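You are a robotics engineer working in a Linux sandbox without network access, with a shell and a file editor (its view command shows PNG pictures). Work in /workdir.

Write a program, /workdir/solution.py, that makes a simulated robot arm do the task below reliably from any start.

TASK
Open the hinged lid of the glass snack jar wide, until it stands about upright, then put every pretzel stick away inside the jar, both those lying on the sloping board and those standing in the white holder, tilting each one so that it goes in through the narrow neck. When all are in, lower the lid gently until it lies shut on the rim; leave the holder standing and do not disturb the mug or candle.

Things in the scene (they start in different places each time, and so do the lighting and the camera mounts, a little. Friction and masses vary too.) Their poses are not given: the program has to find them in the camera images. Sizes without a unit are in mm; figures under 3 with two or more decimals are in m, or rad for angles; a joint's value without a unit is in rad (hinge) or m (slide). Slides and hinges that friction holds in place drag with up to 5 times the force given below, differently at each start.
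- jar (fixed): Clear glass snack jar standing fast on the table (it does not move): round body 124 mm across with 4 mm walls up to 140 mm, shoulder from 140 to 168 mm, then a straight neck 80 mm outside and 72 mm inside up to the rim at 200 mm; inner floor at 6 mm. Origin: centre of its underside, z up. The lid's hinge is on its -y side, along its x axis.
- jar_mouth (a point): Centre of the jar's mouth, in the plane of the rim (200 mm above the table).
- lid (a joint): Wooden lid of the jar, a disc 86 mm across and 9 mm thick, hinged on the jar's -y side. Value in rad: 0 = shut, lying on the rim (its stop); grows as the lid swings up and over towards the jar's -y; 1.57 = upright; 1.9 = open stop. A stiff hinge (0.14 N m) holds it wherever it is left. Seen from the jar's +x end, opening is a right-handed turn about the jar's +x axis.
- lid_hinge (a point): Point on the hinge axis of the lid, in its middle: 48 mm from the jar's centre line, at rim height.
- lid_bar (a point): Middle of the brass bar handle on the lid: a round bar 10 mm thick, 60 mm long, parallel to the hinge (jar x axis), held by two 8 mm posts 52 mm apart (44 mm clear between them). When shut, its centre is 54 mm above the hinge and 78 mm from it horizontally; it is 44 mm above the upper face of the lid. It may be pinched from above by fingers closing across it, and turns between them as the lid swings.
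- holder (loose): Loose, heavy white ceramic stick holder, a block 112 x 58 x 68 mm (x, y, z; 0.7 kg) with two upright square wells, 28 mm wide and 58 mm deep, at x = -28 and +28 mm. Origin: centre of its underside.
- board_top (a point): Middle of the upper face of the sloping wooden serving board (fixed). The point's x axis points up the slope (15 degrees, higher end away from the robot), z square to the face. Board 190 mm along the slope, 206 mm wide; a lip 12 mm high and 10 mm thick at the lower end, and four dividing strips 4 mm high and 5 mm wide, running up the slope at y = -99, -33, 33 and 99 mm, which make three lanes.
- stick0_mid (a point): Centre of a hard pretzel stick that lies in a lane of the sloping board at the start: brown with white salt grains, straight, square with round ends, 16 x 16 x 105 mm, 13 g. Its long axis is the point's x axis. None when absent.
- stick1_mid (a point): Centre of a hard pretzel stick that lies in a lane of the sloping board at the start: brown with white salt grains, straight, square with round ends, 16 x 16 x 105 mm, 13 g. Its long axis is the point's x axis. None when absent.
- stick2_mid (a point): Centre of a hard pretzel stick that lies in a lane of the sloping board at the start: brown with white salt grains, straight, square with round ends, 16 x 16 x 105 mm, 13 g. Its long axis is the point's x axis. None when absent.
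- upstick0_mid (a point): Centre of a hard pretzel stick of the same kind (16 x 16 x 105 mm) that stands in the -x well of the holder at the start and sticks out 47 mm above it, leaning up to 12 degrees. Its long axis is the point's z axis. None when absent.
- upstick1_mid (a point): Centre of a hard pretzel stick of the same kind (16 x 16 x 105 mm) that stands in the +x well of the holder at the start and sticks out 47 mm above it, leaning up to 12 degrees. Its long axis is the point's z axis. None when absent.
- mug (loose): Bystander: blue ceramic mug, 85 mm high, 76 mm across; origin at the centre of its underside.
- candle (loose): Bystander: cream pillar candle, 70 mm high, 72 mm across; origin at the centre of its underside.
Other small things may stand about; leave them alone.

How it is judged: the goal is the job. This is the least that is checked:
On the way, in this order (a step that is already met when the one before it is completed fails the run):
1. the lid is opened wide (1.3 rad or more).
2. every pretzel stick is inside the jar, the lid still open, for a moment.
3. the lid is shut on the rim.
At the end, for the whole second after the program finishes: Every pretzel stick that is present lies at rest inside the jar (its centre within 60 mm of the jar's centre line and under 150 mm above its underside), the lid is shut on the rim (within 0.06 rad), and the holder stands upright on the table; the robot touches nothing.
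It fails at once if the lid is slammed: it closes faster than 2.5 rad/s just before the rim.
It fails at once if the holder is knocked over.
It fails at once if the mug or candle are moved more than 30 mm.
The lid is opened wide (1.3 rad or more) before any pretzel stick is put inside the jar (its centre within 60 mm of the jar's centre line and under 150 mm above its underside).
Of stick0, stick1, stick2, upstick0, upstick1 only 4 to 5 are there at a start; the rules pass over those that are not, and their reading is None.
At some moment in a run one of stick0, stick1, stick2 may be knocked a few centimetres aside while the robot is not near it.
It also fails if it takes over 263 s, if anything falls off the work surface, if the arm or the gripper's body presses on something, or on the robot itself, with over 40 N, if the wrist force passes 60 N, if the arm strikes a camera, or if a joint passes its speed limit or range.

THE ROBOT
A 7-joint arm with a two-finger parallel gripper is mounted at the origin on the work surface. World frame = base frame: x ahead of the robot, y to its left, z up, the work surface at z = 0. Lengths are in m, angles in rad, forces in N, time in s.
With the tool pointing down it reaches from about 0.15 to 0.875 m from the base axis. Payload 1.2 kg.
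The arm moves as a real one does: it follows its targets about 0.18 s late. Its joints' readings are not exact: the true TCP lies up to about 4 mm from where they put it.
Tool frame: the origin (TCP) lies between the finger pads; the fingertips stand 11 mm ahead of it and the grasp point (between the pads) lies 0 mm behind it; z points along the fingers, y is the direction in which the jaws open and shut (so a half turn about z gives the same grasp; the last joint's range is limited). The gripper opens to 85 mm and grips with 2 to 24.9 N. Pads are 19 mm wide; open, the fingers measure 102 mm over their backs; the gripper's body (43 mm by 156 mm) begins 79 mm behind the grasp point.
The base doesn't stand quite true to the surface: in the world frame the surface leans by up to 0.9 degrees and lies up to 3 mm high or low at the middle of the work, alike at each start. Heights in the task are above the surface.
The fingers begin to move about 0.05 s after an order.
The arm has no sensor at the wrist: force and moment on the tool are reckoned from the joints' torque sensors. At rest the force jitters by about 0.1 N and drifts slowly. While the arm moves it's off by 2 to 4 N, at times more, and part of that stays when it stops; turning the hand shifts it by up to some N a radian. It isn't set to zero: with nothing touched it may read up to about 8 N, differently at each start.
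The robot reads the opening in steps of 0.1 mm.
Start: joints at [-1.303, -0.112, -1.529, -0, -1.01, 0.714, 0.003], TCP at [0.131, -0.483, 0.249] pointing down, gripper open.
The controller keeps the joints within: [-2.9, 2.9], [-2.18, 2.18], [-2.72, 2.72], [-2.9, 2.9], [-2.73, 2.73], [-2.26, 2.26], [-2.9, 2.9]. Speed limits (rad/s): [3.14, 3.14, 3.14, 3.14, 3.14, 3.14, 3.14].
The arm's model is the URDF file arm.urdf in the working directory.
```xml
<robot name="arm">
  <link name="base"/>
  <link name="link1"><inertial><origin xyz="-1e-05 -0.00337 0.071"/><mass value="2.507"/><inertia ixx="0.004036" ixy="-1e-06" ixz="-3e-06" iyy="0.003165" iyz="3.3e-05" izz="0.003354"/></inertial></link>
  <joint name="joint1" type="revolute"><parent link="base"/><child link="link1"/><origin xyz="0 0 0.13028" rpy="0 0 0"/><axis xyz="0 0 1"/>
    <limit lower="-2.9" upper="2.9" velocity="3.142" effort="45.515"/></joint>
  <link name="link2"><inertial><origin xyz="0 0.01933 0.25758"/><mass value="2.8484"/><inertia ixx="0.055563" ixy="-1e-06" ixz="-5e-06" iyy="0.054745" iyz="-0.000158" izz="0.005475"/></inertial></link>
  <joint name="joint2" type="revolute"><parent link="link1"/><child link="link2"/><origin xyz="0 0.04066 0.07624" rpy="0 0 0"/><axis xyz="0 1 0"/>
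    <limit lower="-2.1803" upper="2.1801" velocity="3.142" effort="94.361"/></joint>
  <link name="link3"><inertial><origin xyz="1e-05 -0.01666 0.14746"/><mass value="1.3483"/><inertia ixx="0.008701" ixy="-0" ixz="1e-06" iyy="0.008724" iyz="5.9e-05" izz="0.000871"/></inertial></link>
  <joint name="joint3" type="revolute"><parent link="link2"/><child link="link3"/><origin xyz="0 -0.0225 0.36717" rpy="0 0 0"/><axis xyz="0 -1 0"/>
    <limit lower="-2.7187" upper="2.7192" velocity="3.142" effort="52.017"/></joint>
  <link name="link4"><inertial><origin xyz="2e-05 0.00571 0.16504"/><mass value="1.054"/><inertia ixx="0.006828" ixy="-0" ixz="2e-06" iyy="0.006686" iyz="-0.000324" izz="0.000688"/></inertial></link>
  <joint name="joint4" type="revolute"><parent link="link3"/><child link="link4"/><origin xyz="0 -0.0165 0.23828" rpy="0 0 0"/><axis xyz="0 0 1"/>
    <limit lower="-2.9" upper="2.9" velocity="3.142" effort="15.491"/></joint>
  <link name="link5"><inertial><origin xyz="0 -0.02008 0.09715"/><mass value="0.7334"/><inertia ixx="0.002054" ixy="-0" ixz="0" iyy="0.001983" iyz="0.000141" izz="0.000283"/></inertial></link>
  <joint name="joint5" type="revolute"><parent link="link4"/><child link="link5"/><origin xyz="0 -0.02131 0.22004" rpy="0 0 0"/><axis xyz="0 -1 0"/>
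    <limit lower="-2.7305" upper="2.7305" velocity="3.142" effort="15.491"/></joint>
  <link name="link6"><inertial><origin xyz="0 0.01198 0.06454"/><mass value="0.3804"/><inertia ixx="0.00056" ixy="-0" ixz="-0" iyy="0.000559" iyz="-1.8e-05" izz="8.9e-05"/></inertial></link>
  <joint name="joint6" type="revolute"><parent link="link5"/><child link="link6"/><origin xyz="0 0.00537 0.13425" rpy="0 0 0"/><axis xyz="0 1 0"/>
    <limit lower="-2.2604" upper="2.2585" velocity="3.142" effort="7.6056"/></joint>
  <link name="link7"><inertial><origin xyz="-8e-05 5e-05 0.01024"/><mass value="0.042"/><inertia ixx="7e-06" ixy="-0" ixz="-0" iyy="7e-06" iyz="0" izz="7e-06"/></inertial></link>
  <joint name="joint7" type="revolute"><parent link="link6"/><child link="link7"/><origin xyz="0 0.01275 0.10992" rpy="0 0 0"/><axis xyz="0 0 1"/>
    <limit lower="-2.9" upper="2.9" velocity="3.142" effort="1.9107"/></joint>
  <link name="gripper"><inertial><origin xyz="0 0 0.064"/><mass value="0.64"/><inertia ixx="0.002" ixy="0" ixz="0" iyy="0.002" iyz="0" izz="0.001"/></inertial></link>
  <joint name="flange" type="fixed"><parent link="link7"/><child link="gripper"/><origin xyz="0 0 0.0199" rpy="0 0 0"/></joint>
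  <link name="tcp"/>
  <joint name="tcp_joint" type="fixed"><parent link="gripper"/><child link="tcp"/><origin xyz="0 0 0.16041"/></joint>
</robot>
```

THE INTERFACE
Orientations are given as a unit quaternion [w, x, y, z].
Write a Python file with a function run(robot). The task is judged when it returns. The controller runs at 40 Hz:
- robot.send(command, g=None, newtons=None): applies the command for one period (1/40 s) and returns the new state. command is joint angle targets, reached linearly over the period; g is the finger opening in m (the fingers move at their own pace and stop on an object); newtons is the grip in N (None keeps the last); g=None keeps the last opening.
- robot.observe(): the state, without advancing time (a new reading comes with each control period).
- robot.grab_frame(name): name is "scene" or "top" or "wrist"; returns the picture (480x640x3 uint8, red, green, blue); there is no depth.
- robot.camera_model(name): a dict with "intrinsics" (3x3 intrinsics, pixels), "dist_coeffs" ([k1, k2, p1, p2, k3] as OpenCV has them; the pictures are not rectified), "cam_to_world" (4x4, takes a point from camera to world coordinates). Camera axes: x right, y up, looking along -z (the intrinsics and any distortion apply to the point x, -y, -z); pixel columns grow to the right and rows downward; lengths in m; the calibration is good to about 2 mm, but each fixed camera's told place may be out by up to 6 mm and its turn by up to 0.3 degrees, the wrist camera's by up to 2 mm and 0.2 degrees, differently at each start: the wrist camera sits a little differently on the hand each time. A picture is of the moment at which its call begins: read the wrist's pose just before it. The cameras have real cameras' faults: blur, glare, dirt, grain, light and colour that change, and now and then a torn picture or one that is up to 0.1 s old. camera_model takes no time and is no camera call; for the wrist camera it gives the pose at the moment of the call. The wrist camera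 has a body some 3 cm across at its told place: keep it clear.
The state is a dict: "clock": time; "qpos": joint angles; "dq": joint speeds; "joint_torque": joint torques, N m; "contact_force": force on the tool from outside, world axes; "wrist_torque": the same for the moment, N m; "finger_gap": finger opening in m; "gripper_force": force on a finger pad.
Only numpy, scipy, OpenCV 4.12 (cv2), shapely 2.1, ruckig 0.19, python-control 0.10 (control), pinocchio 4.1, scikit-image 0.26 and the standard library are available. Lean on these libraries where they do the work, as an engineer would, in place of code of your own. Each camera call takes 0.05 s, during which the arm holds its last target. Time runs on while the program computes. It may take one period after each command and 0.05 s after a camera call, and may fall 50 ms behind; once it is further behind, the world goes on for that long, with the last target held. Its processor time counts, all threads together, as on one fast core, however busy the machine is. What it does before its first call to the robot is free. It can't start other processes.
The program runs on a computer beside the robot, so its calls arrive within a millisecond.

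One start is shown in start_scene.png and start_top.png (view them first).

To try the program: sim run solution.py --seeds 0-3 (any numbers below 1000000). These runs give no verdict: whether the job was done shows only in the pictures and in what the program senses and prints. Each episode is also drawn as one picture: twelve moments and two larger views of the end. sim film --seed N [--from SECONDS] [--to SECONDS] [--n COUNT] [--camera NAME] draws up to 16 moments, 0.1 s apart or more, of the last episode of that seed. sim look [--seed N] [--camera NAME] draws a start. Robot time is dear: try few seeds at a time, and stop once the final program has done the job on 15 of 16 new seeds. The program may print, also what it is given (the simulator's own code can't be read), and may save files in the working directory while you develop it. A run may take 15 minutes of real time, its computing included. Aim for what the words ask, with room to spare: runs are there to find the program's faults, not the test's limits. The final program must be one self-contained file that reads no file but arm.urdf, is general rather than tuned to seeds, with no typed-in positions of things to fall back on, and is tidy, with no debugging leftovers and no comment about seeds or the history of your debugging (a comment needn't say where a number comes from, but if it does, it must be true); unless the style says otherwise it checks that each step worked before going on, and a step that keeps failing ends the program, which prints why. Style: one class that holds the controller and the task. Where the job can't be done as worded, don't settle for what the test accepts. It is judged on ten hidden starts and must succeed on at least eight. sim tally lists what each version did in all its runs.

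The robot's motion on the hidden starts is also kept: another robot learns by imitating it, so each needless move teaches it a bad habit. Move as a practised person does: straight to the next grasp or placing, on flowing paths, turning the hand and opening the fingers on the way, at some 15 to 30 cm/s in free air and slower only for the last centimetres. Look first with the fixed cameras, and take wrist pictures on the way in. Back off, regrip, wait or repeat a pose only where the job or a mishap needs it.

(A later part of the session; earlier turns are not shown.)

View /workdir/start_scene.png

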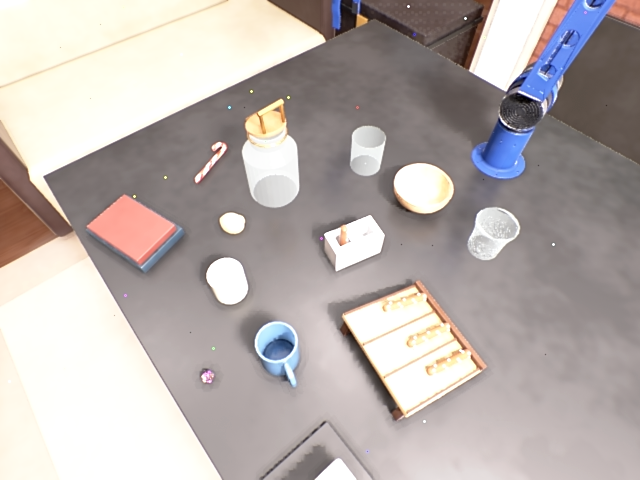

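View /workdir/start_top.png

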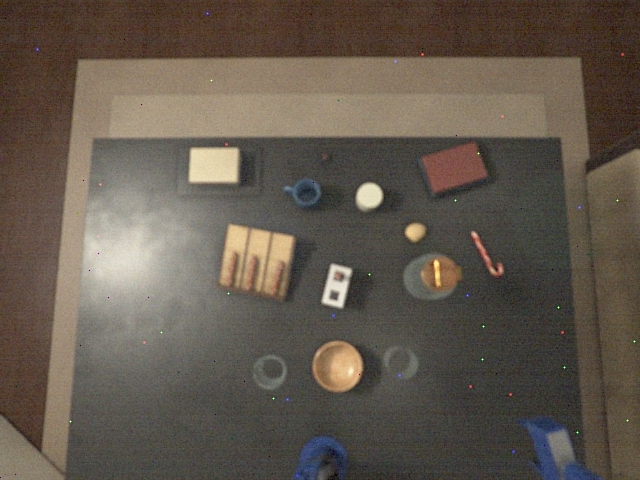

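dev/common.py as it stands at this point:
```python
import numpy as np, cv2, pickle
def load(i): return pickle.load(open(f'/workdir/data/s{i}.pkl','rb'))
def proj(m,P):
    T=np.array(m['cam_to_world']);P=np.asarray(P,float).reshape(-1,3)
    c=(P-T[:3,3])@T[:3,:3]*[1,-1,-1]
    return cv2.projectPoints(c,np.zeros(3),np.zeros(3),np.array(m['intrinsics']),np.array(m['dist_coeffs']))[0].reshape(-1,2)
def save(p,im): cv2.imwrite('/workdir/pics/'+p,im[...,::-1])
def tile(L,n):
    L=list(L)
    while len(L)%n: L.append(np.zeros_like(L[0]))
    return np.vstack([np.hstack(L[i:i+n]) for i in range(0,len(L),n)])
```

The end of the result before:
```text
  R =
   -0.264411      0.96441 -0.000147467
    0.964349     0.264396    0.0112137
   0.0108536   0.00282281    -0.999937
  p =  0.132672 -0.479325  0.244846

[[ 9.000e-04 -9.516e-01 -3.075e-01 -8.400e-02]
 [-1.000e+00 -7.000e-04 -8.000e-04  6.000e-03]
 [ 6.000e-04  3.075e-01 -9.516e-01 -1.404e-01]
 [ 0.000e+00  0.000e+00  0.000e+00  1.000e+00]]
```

```bash
cd /workdir/dev; cat > c.py <<'E'
DT=.025;FREE_SPEED=.27;TURN_SPEED=1.3;SMOOTHING=13;DOWN=np.diag([-1.,1,-1])
E
cat vis.py c.py mot.py probe1_main.py > probe1.py; cd ..; sim run dev/probe1.py --seeds 0-3
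```

```text
seed 0: ran (13.91 s, 0.38 s of it while the program computed)
  peaks (forces smoothed over 0.04 s; joint_speed as a share of its limit): {'wrist_N': 1.65, 'joint_speed': 0.48}
  printed:
    [[-2.64410542e-01  9.64410205e-01 -1.47466594e-04]
     [ 9.64349141e-01  2.64395514e-01  1.12137044e-02]
     [ 1.08536005e-02  2.82281237e-03 -9.99937114e-01]] [ 5.34992356e-01 -5.29604027e-02 -1.04496527e-04 -4.13289974e-01
      1.52427247e-01] [ 5.52383416e-01 -2.73419360e-01  1.60307783e-06  2.20930943e-01] [0.56822526 0.23649308 0.0493664  0.21070627]
    bca2be
seed 1: ran (12.51 s, 0.58 s of it while the program computed)
  peaks (forces smoothed over 0.04 s; joint_speed as a share of its limit): {'wrist_N': 1.68, 'joint_speed': 0.43}
  printed:
    [[-2.64498854e-01  9.64385975e-01 -2.19360748e-04]
     [ 9.64323202e-01  2.64484220e-01  1.13516227e-02]
     [ 1.10053632e-02  2.79095653e-03 -9.99935544e-01]] [ 0.51083232 -0.28668164 -0.00193201  0.38815176  0.3050507 ] [ 5.33611778e-01 -2.06379319e-02 -6.25804462e-07 -9.19376228e-02] [ 0.50240528  0.23622244  0.04191563 -0.10181028]
    baf462
seed 2: ran (13.87 s, 0.6 s of it while the program computed)
  peaks (forces smoothed over 0.04 s; joint_speed as a share of its limit): {'wrist_N': 1.66, 'joint_speed': 0.2}
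  printed:
    [[-2.64524612e-01  9.64378913e-01 -2.03102456e-04]
     [ 9.64315658e-01  2.64509662e-01  1.13995398e-02]
     [ 1.10471984e-02  2.81960397e-03 -9.99935003e-01]] [ 5.00401263e-01 -4.60660974e-02 -3.78457081e-04 -3.89647759e-01
      1.46881403e-01] [ 5.38892510e-01 -2.68244819e-01  9.84480613e-07 -4.39133580e-01] [ 0.5481268   0.22730621  0.04103867 -0.04240762]
    bf4791
seed 3: ran (12.05 s, 0.33 s of it while the program computed)
  peaks (forces smoothed over 0.04 s; joint_speed as a share of its limit): {'wrist_N': 1.67, 'joint_speed': 0.41}
  printed:
    [[-2.64483681e-01  9.64390144e-01 -1.80585076e-04]
     [ 9.64327978e-01  2.64468749e-01  1.13062911e-02]
     [ 1.09514349e-02  2.81618626e-03 -9.99936066e-01]] [ 4.85432866e-01 -2.89446454e-01  4.36662111e-04  7.17259398e-02
      2.79732319e-01] [ 4.88205328e-01 -4.92516096e-02  1.38359602e-06 -3.42128676e-01] [ 0.50746558  0.21354299  0.04438625 -0.04200639]
    94938e
seed 0 drawn, picture: /workdir/pics/film_16_0.png
seed 1 drawn, picture: /workdir/pics/film_16_1.png
seed 2 drawn, picture: /workdir/pics/film_16_2.png
seed 3 drawn, picture: /workdir/pics/film_16_3.png
4 run
```

```bash
cd /workdir; i=0; for k in bca2be baf462 bf4791 94938e; do mv data/w_$k.pkl data/w$i.pkl; i=$((i+1)); done; cd dev; cat > v3.py <<'E'
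from common import *
import pinocchio as pin
np.set_printoptions(precision=4,suppress=True,linewidth=200)
m=pin.buildModelFromUrdf('../arm.urdf');dd=m.createData()
def fk(q): pin.framesForwardKinematics(m,dd,q);return dd.oMf[m.getFrameId('tcp')].translation.copy()
for tag,f in(('jar','a'),('holder','b'),('board','c')):
    A=[]
    for i in range(4):
        d=pickle.load(open(f'../data/w{i}.pkl','rb'));P=[p for p in d['pics'] if p[0]==tag]
        A+=[P[k][3] for k in(0,2,5)]
    save(f+'.png',tile(A,3))
d=pickle.load(open(f'../data/w0.pkl','rb'))
for q,st in d['log'][::8]: print(round(st['clock'],2),fk(q),(fk(st['qpos'])-fk(q))*1e3,st['contact_force'].round(1),st['finger_gap'],q.round(2))
E
python v3.py
```

View /workdir/pics/a.png

View /workdir/pics/b.png

View /workdir/pics/c.png

View /workdir/pics/film_16_0.png

```text
0.71 [ 0.1327 -0.4793  0.2449] [-0.049   0.1104 -0.0732] [ 1.1  1.2 -4.3] 0.084625 [-1.3  -0.11 -1.54  0.   -1.01  0.72  0.  ]
0.91 [ 0.1466 -0.4642  0.2496] [-13.8478 -13.4873  -5.9479] [ 1.7  1.2 -3.8] 0.067375 [-1.26 -0.15 -1.57  0.   -0.96  0.77  0.01]
1.11 [ 0.1817 -0.4261  0.2616] [-27.9569 -29.732  -10.3925] [ 0.   1.8 -6. ] 0.042875 [-1.17 -0.22 -1.61  0.   -0.95  0.8   0.03]
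1.31 [ 0.2174 -0.3875  0.2738] [-29.4395 -32.1803 -10.3059] [-1.6  2.3 -4.4] 0.04 [-1.06 -0.28 -1.64  0.   -0.95  0.84  0.06]
1.51 [ 0.253  -0.3488  0.2859] [-29.4877 -32.2933 -10.2868] [-0.3  1.7 -4.3] 0.04 [-0.94 -0.32 -1.65  0.   -0.95  0.87  0.1 ]
1.71 [ 0.2887 -0.3101  0.2981] [-29.5753 -32.3533 -10.277 ] [-1.5  1.2 -4.3] 0.04 [-0.82 -0.34 -1.64  0.   -0.94  0.9   0.15]
1.91 [ 0.3243 -0.2714  0.3103] [-30.9176 -31.1727 -13.6494] [-1.8  1.2 -5. ] 0.04 [-0.7  -0.34 -1.62  0.   -0.94  0.92  0.19]
2.11 [ 0.36   -0.2327  0.3225] [-31.5322 -31.1393 -13.2701] [-2.3  2.2 -5.4] 0.04 [-0.57 -0.32 -1.59  0.   -0.94  0.94  0.24]
2.31 [ 0.3957 -0.1941  0.3347] [-31.8342 -31.372  -12.5809] [-1.5  1.2 -3.6] 0.04 [-0.46 -0.29 -1.54  0.   -0.93  0.96  0.28]
2.51 [ 0.4313 -0.1554  0.3468] [-32.0424 -31.5887 -12.4295] [-3.8 -0.1 -4.2] 0.04 [-0.34 -0.24 -1.48  0.   -0.93  0.98  0.31]
2.71 [ 0.467  -0.1167  0.359 ] [-32.2796 -31.8222 -12.359 ] [-3.7  0.8 -5.5] 0.04 [-0.24 -0.17 -1.4   0.   -0.92  1.    0.33]
2.96 [ 0.5026 -0.078   0.3685] [-31.4301 -27.1193  -8.8838] [-5.3  0.4 -3.7] 0.04 [-0.15 -0.1  -1.31  0.   -0.91  1.01  0.35]
3.26 [ 0.5323 -0.0458  0.3543] [-18.7222 -16.1499   8.3695] [-5.   1.5 -3.3] 0.04 [-0.08 -0.03 -1.28  0.   -0.91  0.99  0.35]
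3.51 [ 0.5424 -0.0349  0.3207] [-4.825  -3.9736 22.3225] [-4.5  2.  -3. ] 0.04 [-0.06 -0.02 -1.33  0.   -0.9   0.93  0.35]
3.71 [ 0.5434 -0.0338  0.3053] [-1.0384 -0.8077 12.9484] [-4.1  0.8 -3. ] 0.04 [-0.06 -0.02 -1.36  0.   -0.9   0.9   0.35]
3.91 [ 0.5434 -0.0338  0.3051] [-0.1052 -0.6399  1.7117] [-4.5  1.  -2.6] 0.04 [-0.06 -0.02 -1.36  0.   -0.9   0.9   0.35]
4.11 [ 0.5434 -0.0338  0.3051] [-0.014  -3.024   0.3721] [-4.7  2.7 -2.7] 0.04 [-0.06 -0.02 -1.36  0.   -0.9   0.9   0.35]
4.41 [ 0.5434 -0.0338  0.3094] [ 0.0345 -1.061  -4.193 ] [-4.2  0.7 -5.3] 0.04 [-0.06 -0.02 -1.35 -0.   -0.9   0.91  0.32]
4.61 [ 0.5434 -0.0353  0.3379] [ -1.8938   1.3505 -26.1001] [-6.5  1.5 -5.9] 0.04 [-0.06 -0.01 -1.29 -0.   -0.91  0.95  0.09]
4.81 [ 0.5441 -0.0521  0.3694] [ -1.0923  17.1832 -29.1416] [-6.  -0.5 -5.2] 0.04 [-0.09  0.01 -1.21 -0.   -0.93  1.   -0.19]
5.01 [ 0.5459 -0.0997  0.3833] [ -0.9402  43.5705 -14.2213] [-6.6 -0.1 -4.9] 0.04 [-0.18  0.04 -1.15  0.   -0.94  1.01 -0.4 ]
5.21 [ 0.5479 -0.1536  0.3826] [-0.5607 50.286  -3.183 ] [-7.3 -1.2 -3.8] 0.04 [-0.27  0.08 -1.11  0.   -0.94  1.01 -0.49]
5.41 [ 0.5499 -0.2072  0.3796] [-0.1928 50.3721 -0.2255] [-6.7 -1.3 -3.3] 0.04 [-0.36  0.13 -1.06  0.   -0.94  1.01 -0.58]
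5.61 [ 0.5516 -0.2515  0.3596] [-1.0217 40.2431 13.8262] [-7.  -0.6 -3.1] 0.04 [-0.43  0.17 -1.05  0.   -0.93  0.99 -0.65]
5.81 [ 0.5523 -0.2704  0.3246] [ 0.586  18.1991 28.2815] [-7.  -0.  -3.4] 0.04 [-0.45  0.18 -1.1  -0.   -0.92  0.93 -0.67]
6.01 [ 0.5524 -0.2734  0.2931] [ 0.5064  4.3574 26.8275] [-6.4 -1.1 -3.8] 0.04 [-0.46  0.18 -1.17 -0.   -0.91  0.88 -0.68]
6.26 [ 0.5524 -0.2734  0.2631] [ 0.7794  0.7666 15.6722] [-6.5 -2.6 -3.9] 0.04 [-0.46  0.18 -1.23 -0.   -0.89  0.84 -0.68]
6.51 [ 0.5524 -0.2734  0.2331] [ 0.6505  0.3198 16.1142] [-7.4 -2.8 -2.5] 0.04 [-0.46  0.17 -1.29 -0.   -0.87  0.81 -0.68]
6.76 [ 0.5524 -0.2734  0.2031] [ 0.5006  0.0746 17.2016] [-8.2 -2.2 -3. ] 0.04 [-0.46  0.18 -1.35 -0.   -0.84  0.78 -0.68]
7.01 [ 0.5524 -0.2734  0.1731] [ 0.6453 -0.258  19.3859] [-6.8 -3.3 -3.8] 0.04 [-0.46  0.18 -1.4  -0.   -0.81  0.75 -0.68]
7.21 [ 0.5524 -0.2734  0.1513] [ 0.1451 -0.0472 17.7571] [-6.3 -1.7 -3.6] 0.04 [-0.46  0.19 -1.44 -0.   -0.78  0.73 -0.68]
7.41 [ 0.5524 -0.2734  0.15  ] [-0.1254  0.0764  2.5492] [-6.3 -3.1 -2.9] 0.04 [-0.46  0.19 -1.44 -0.   -0.78  0.73 -0.68]
7.61 [ 0.5524 -0.2734  0.15  ] [ 0.5732 -0.3578  0.6027] [-5.3 -2.  -3. ] 0.04 [-0.46  0.19 -1.44 -0.   -0.78  0.73 -0.68]
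7.91 [ 0.5524 -0.2734  0.1509] [ 0.1699 -0.1599 -0.6839] [-4.5 -1.7 -3.2] 0.04 [-0.46  0.19 -1.44 -0.   -0.77  0.74 -0.68]
8.11 [ 0.5524 -0.2734  0.1838] [ -2.5346   1.2305 -32.5749] [-4.8 -2.1 -5.1] 0.04 [-0.46  0.17 -1.4  -0.   -0.79  0.79 -0.68]
8.31 [ 0.5524 -0.2734  0.2378] [ -0.2231   0.0628 -47.5199] [-7.6 -2.4 -4.8] 0.04 [-0.46  0.16 -1.31 -0.   -0.82  0.86 -0.68]
8.51 [ 0.5524 -0.2732  0.2917] [  0.527   -0.5544 -48.0536] [-5.8 -0.7 -5.9] 0.04 [-0.46  0.16 -1.2  -0.   -0.85  0.93 -0.68]
8.71 [ 0.5524 -0.2624  0.3433] [ -0.0151 -10.755  -43.2064] [-6.2 -3.  -5.1] 0.04 [-0.44  0.18 -1.08 -0.01 -0.89  1.   -0.66]
8.91 [ 0.5525 -0.2219  0.3736] [ -0.5299 -34.9541 -24.4924] [-6.1 -4.9 -4.1] 0.04 [-0.36  0.18 -1.02 -0.03 -0.94  1.05 -0.59]
9.11 [ 0.5527 -0.1685  0.3771] [ -0.2524 -45.5395  -3.3757] [-6.7 -4.9 -4.5] 0.04 [-0.26  0.18 -1.   -0.05 -0.98  1.06 -0.5 ]
9.31 [ 0.5528 -0.1145  0.3756] [  0.0309 -46.5557   1.6288] [-7.3 -4.8 -3.8] 0.04 [-0.16  0.19 -0.99 -0.06 -1.01  1.08 -0.41]
9.51 [ 0.5529 -0.0605  0.3742] [  0.2706 -46.5935   2.0651] [-6.3 -4.7 -3.8] 0.04 [-0.07  0.21 -0.97 -0.06 -1.04  1.1  -0.31]
9.71 [ 0.5531 -0.0066  0.3727] [  0.5101 -46.9746   2.0932] [-7.5 -4.4 -3.3] 0.04 [ 0.03  0.25 -0.93 -0.05 -1.06  1.14 -0.22]
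9.91 [0.5532 0.0474 0.3712] [  0.8106 -47.1738   2.1439] [-6.3 -3.8 -1.1] 0.04 [ 0.11  0.3  -0.87 -0.04 -1.08  1.17 -0.12]
10.11 [0.5534 0.1014 0.3697] [  1.1054 -47.1689   2.1713] [-7.4 -3.4 -0.9] 0.04 [ 0.19  0.37 -0.8  -0.01 -1.09  1.22 -0.03]
10.31 [0.5538 0.1553 0.3676] [  1.1702 -47.0328   2.8577] [-6.8 -4.6 -0.9] 0.04 [ 0.26  0.45 -0.71  0.03 -1.1   1.27  0.06]
10.51 [0.5591 0.2054 0.3527] [ -2.728  -43.3933  13.9704] [-7.2 -3.4 -0.5] 0.04 [ 0.32  0.54 -0.62  0.07 -1.1   1.3   0.15]
10.71 [0.5744 0.2344 0.3128] [-11.3075 -23.4595  33.6199] [-7.4 -4.2  1.4] 0.04 [ 0.35  0.63 -0.58  0.08 -1.1   1.27  0.18]
10.91 [0.5934 0.2419 0.2632] [-15.621   -5.1787  41.8946] [-5.9 -2.3 -0.6] 0.04 [ 0.35  0.69 -0.59  0.08 -1.1   1.21  0.18]
11.16 [0.6064 0.2446 0.213 ] [-6.1107  1.0884 34.0467] [-6.8 -1.4 -2.7] 0.04 [ 0.35  0.73 -0.62  0.07 -1.09  1.14  0.17]
11.41 [0.6017 0.2437 0.1714] [ 6.5637 -1.377  28.5444] [-5.7 -2.2 -1. ] 0.04 [ 0.35  0.72 -0.71  0.07 -1.1   1.05  0.16]
11.66 [0.5897 0.2411 0.1424] [10.9629  0.3981 18.6496] [-5.6 -2.2  0.3] 0.04 [ 0.35  0.69 -0.81  0.07 -1.09  0.99  0.16]
11.91 [0.5778 0.2385 0.1171] [10.7102  0.6397 15.9978] [-4.1 -1.8  0.3] 0.04 [ 0.35  0.67 -0.9   0.07 -1.07  0.94  0.16]
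12.11 [0.575  0.2379 0.1111] [ 4.2273 -0.7606  3.2622] [-5.2 -1.6  1.2] 0.04 [ 0.35  0.65 -0.93  0.07 -1.05  0.95  0.16]
12.31 [0.575  0.2379 0.1111] [ 1.5193 -0.5393 -0.4517] [-6.3 -1.3 -0.3] 0.04 [ 0.35  0.65 -0.93  0.07 -1.05  0.95  0.16]
12.51 [0.575  0.2379 0.1111] [ 0.5819 -0.0016  0.0462] [-5.2 -1.7 -0.5] 0.04 [ 0.35  0.65 -0.93  0.07 -1.05  0.95  0.16]
```

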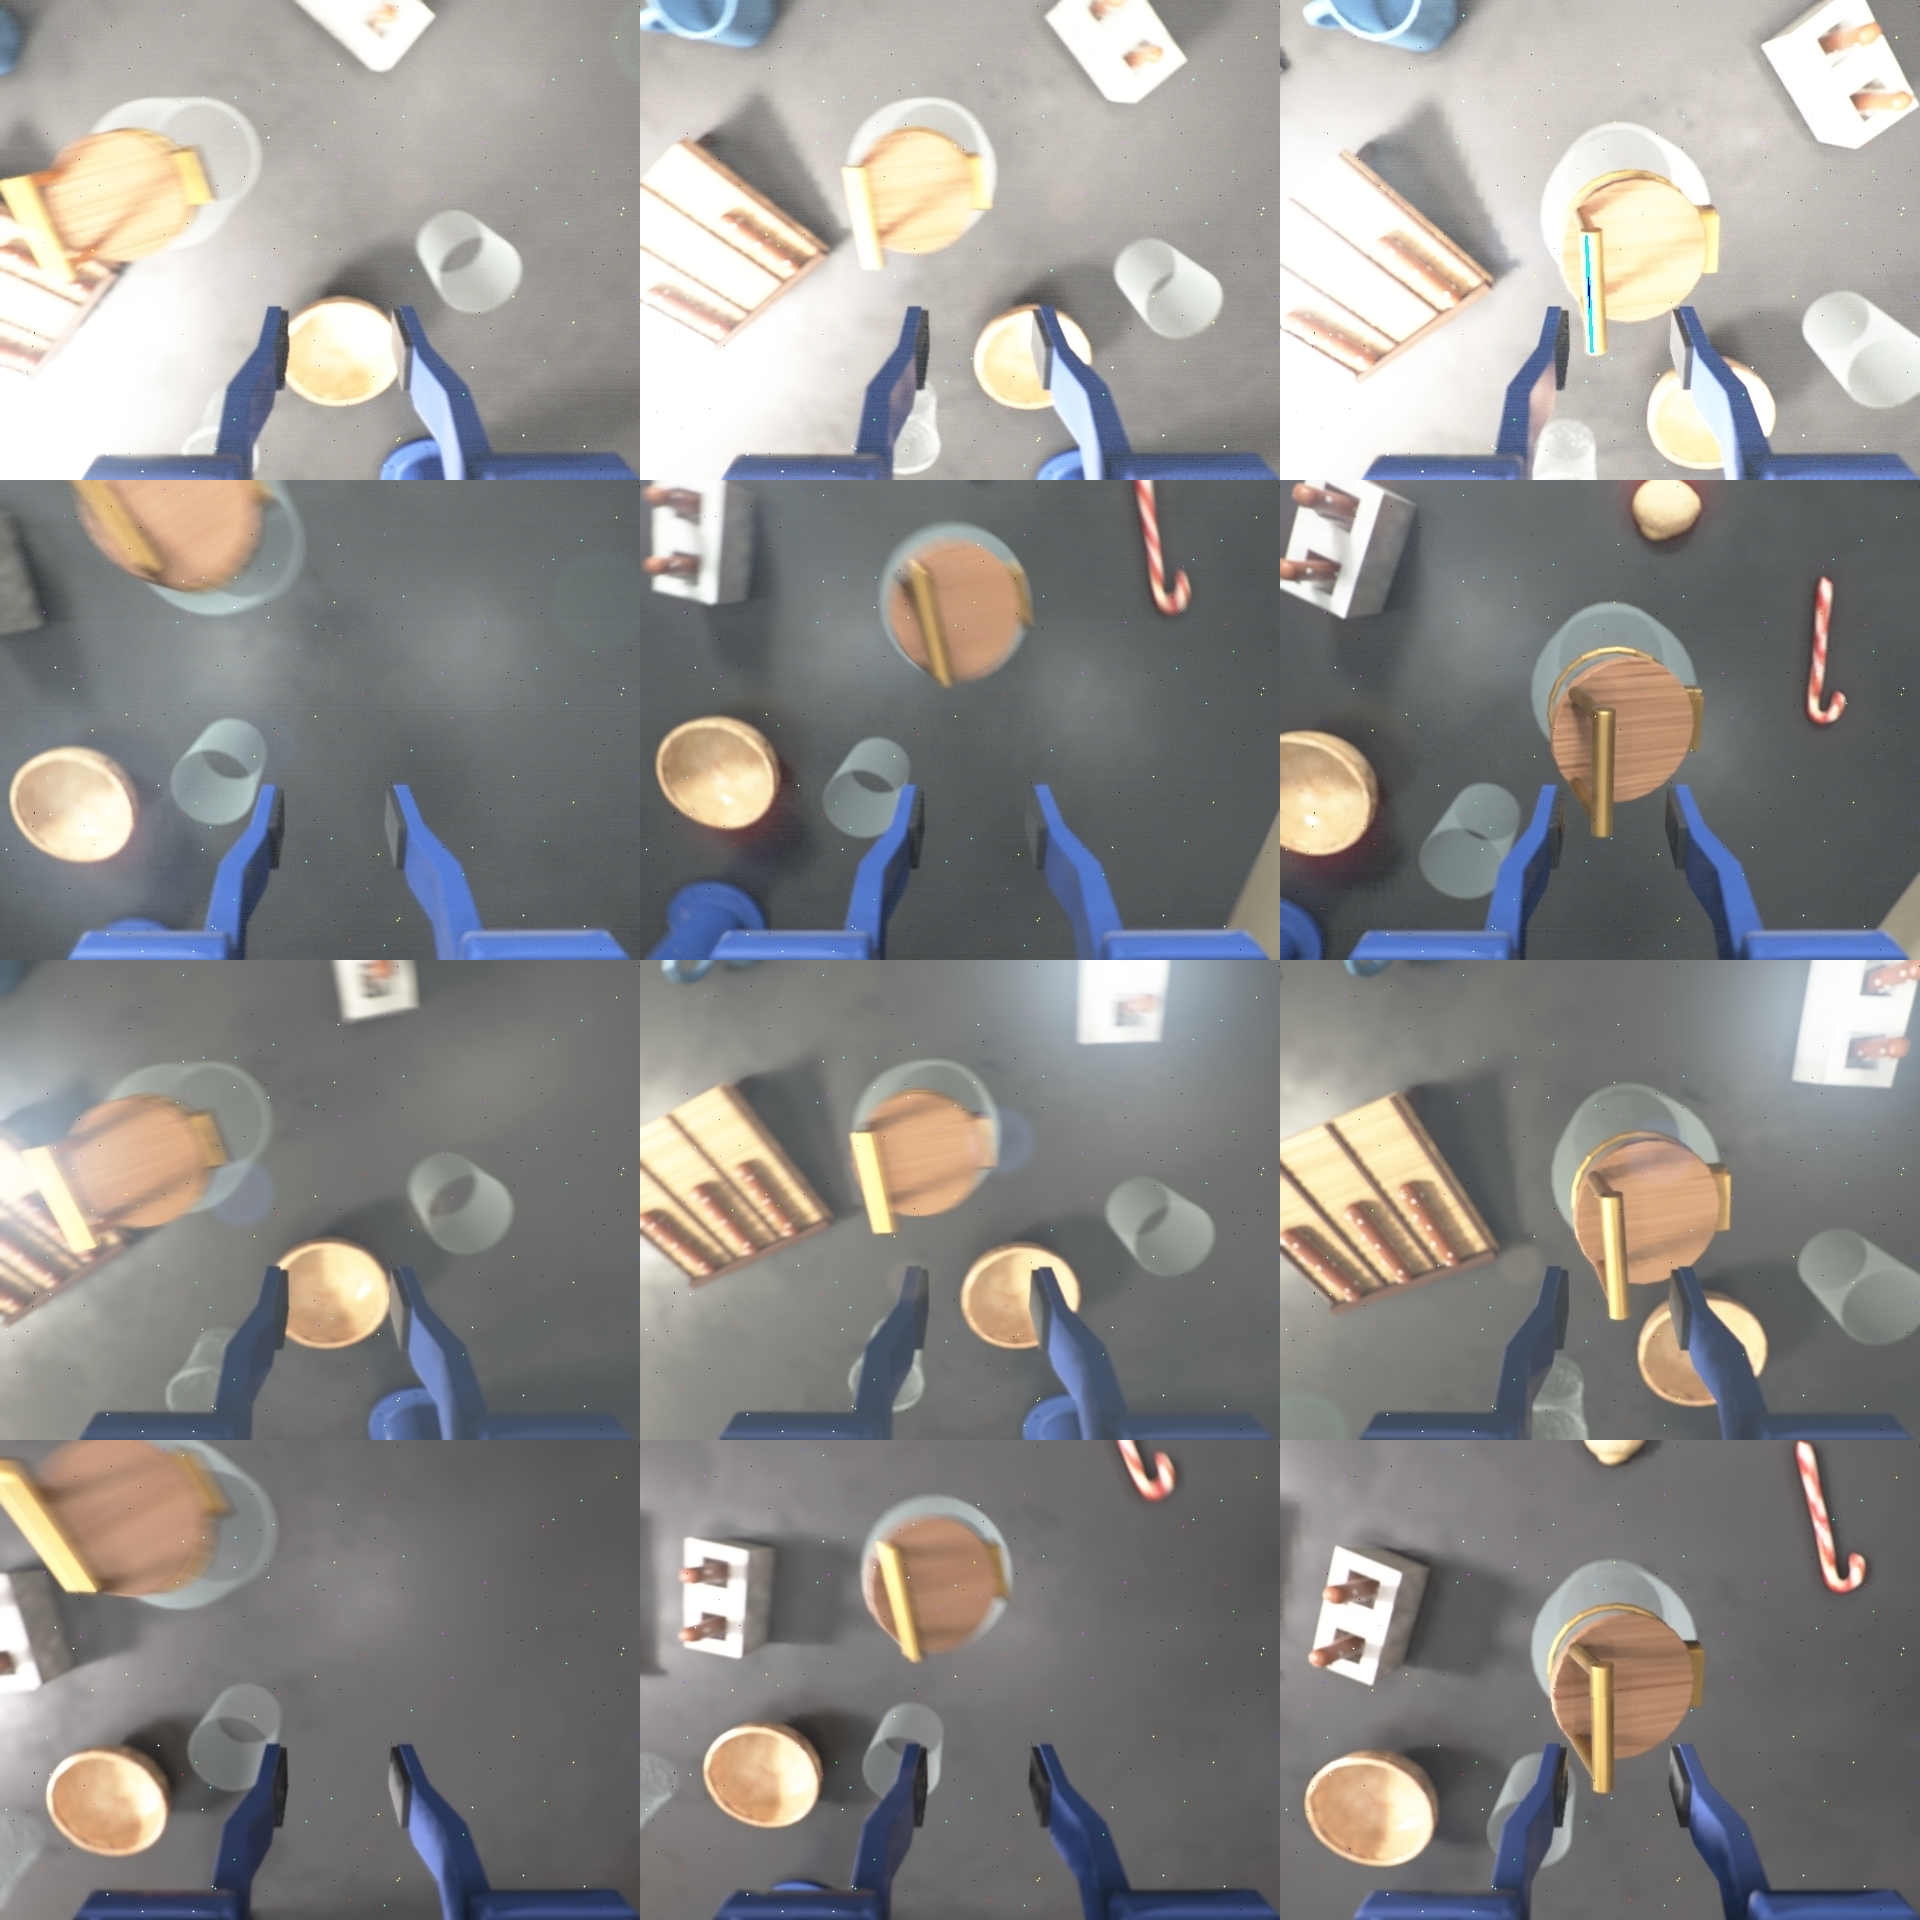

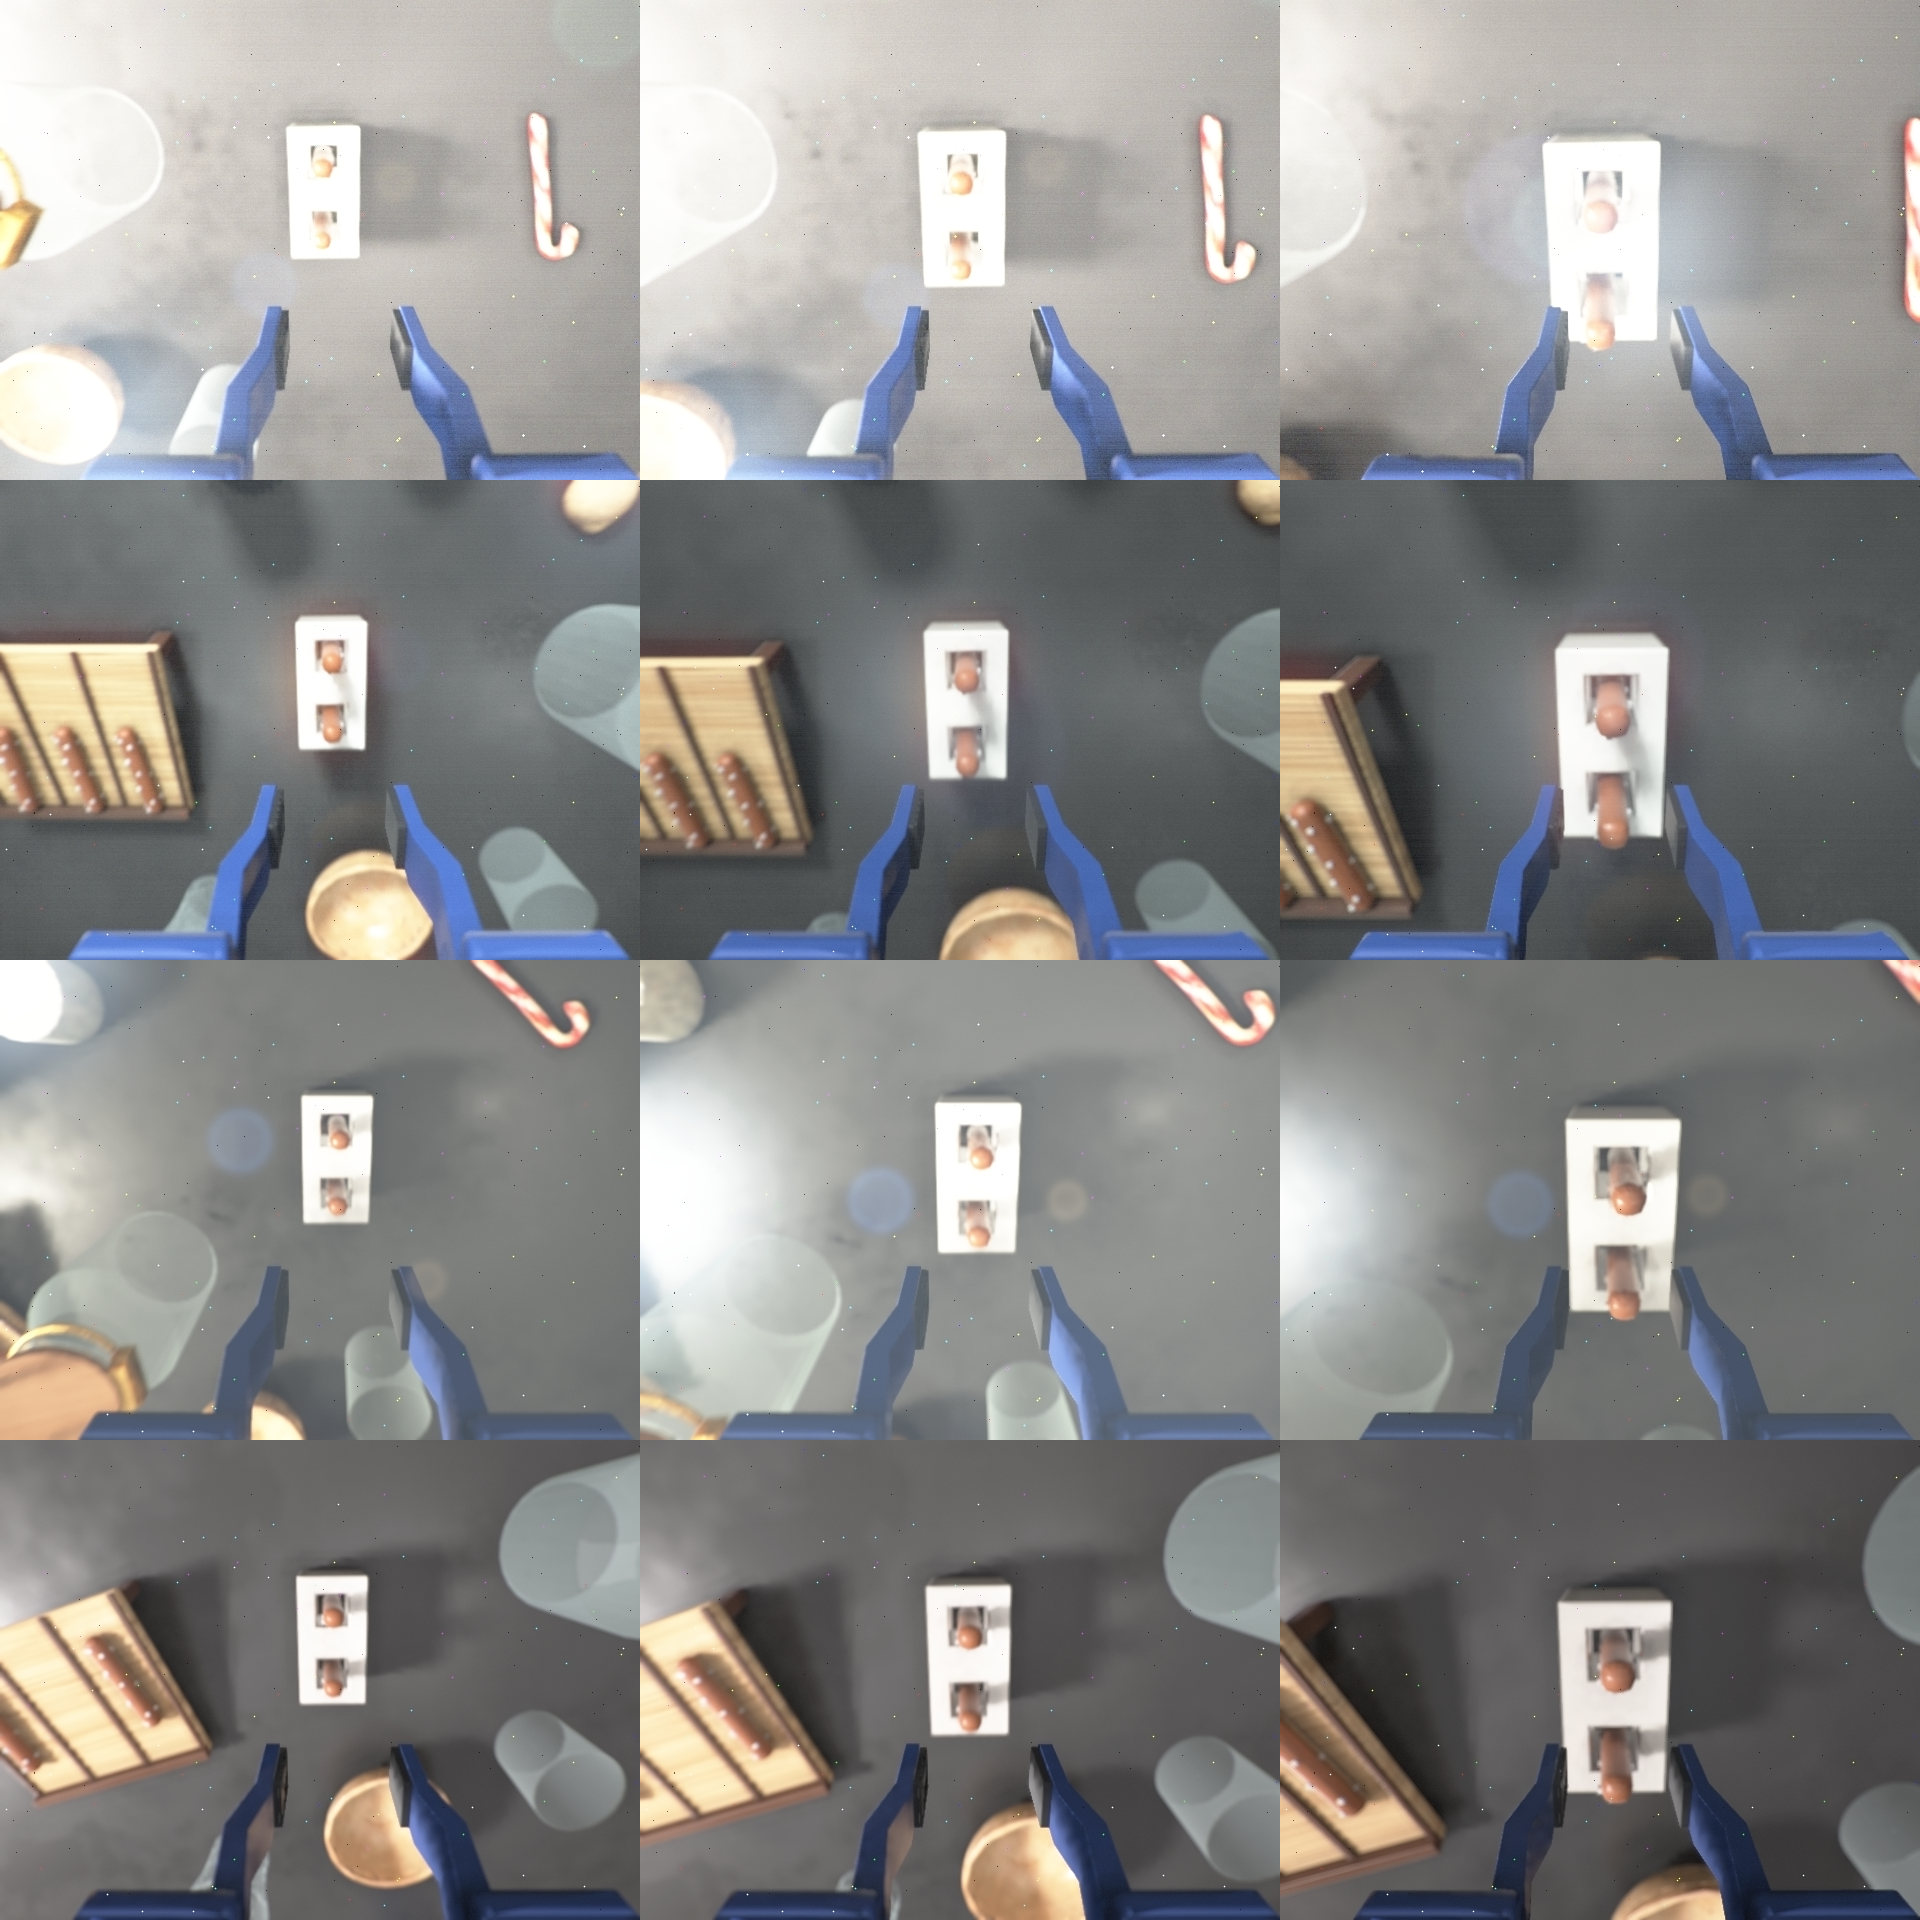

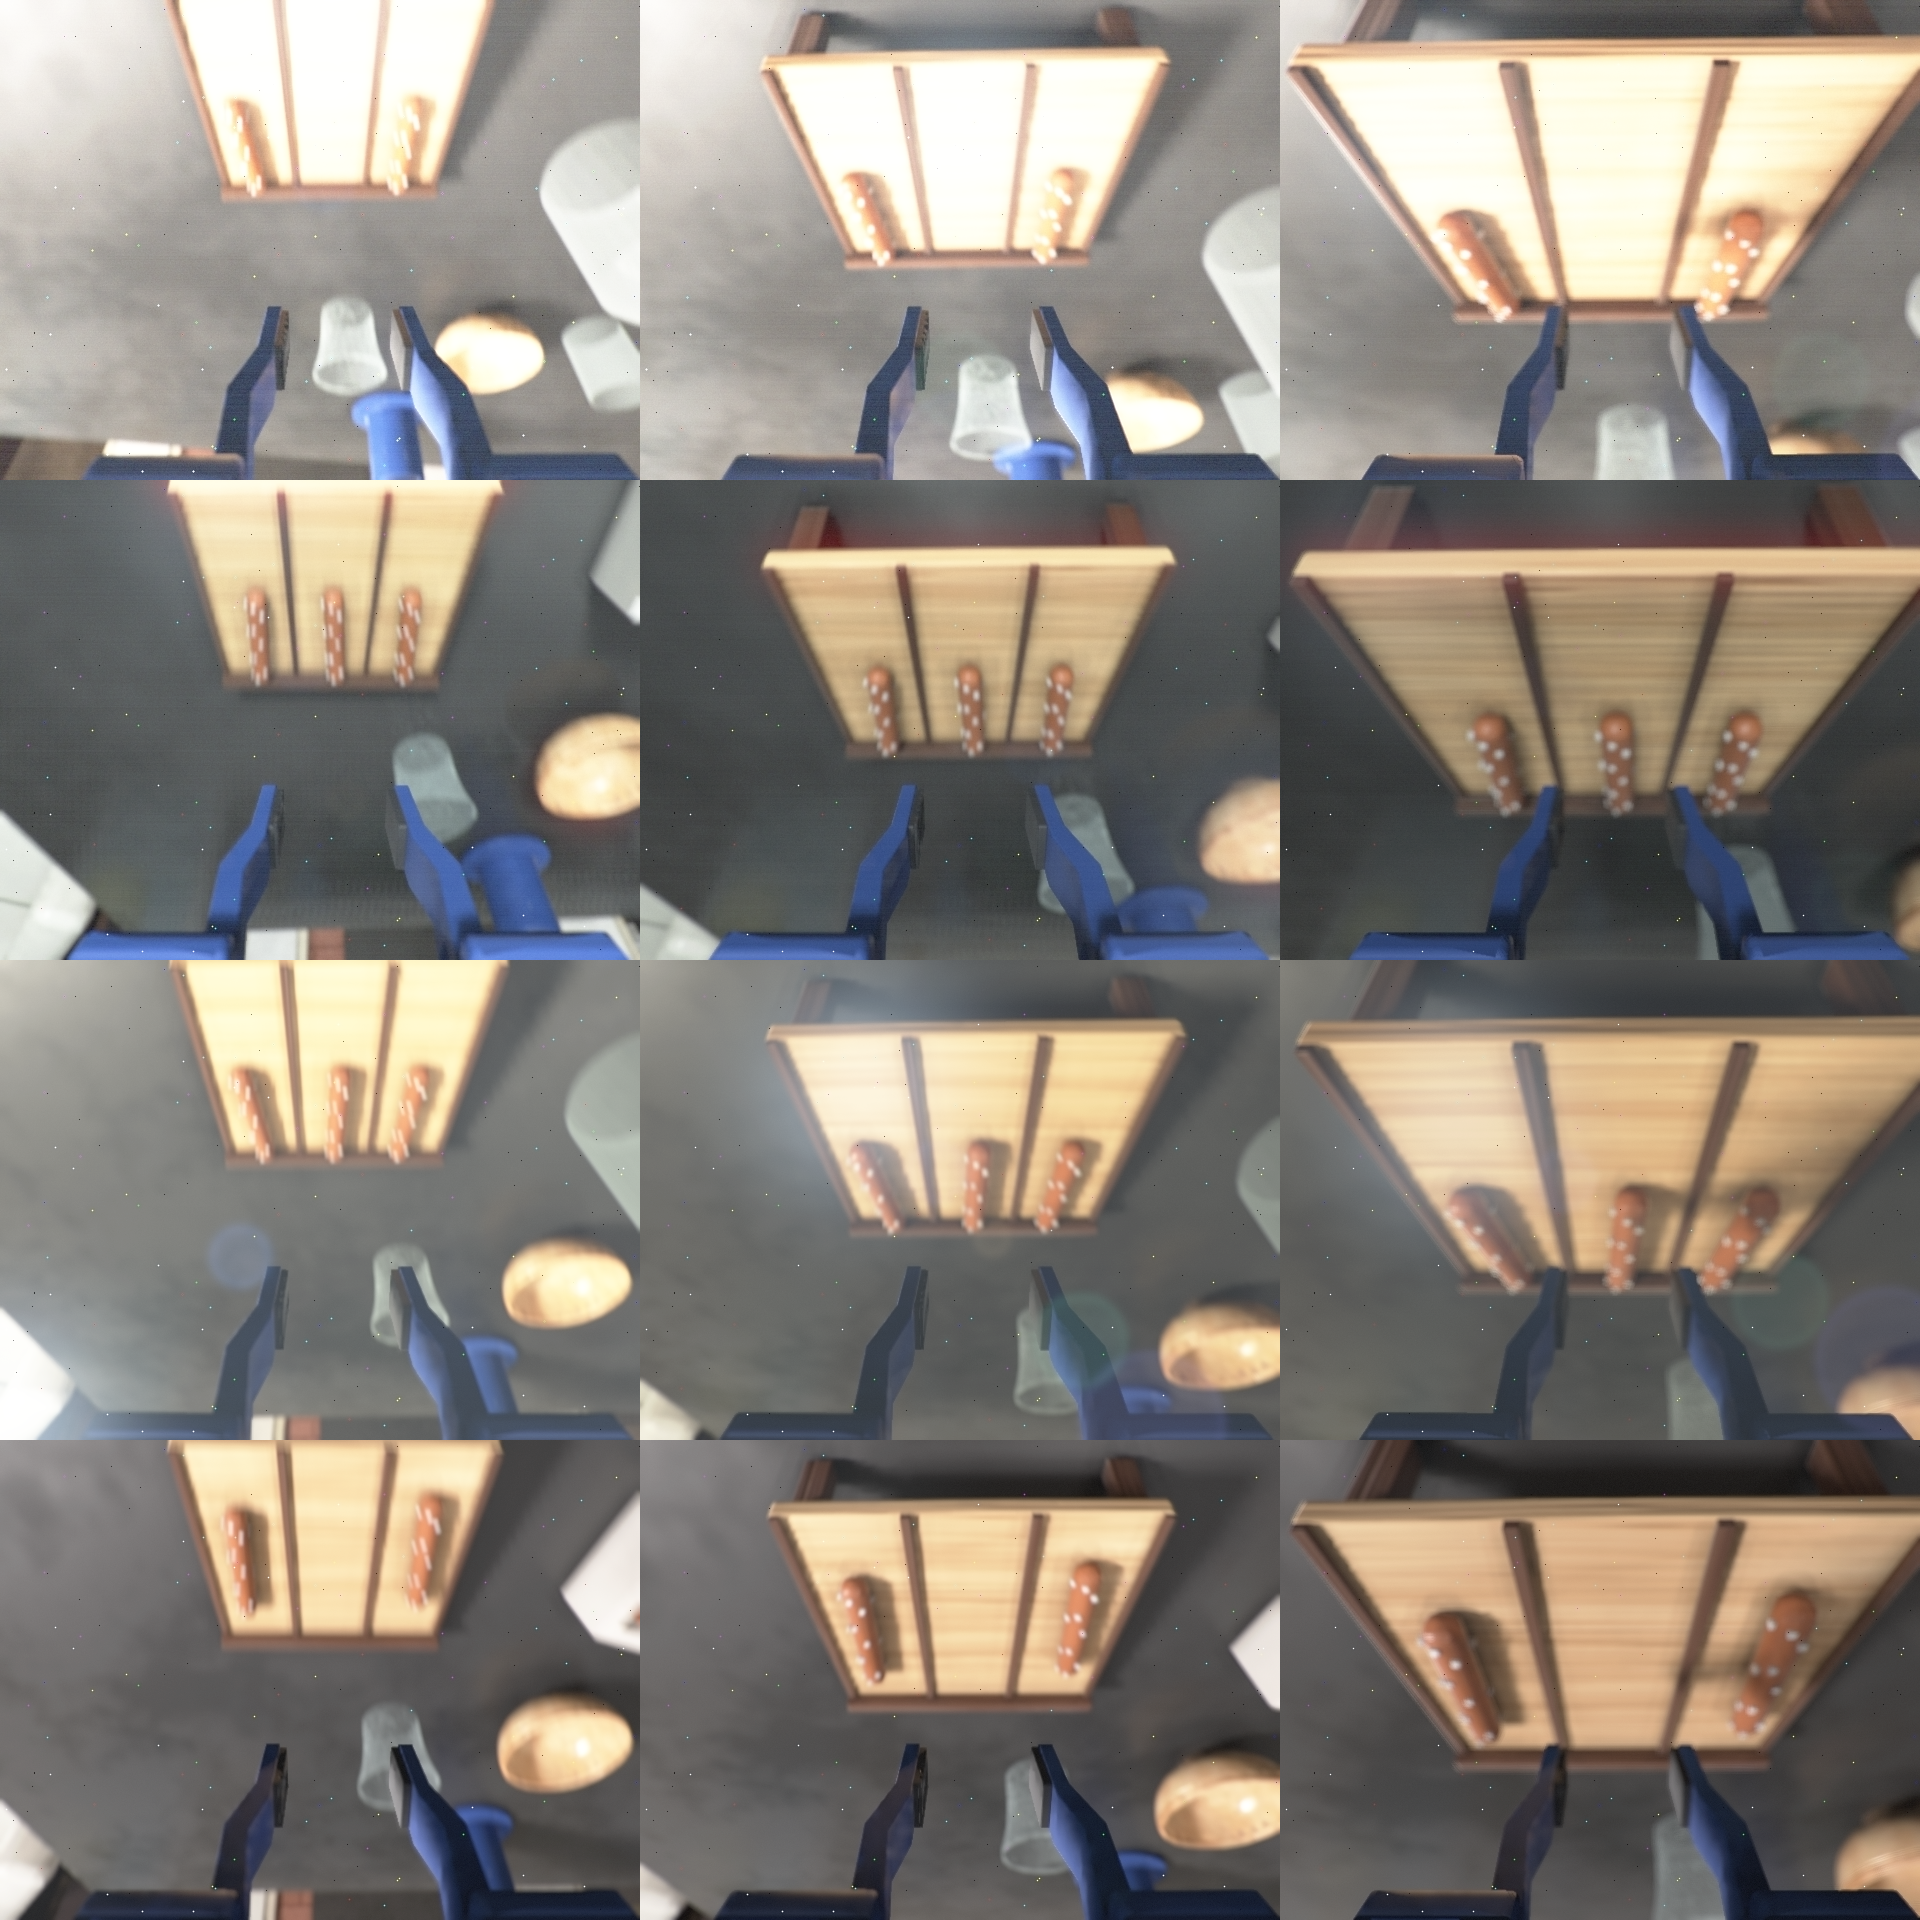

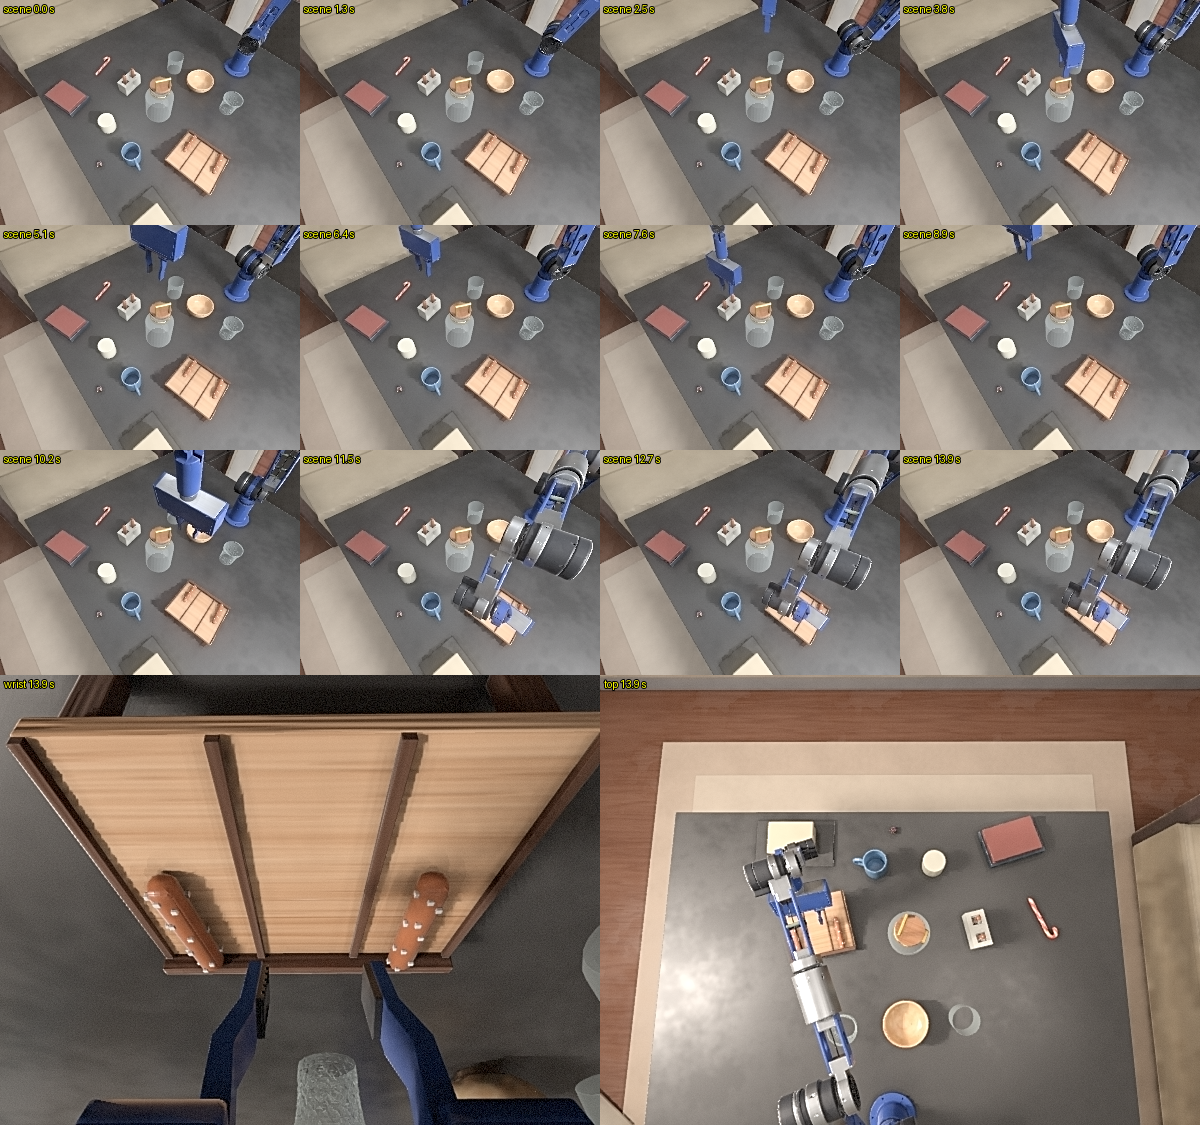

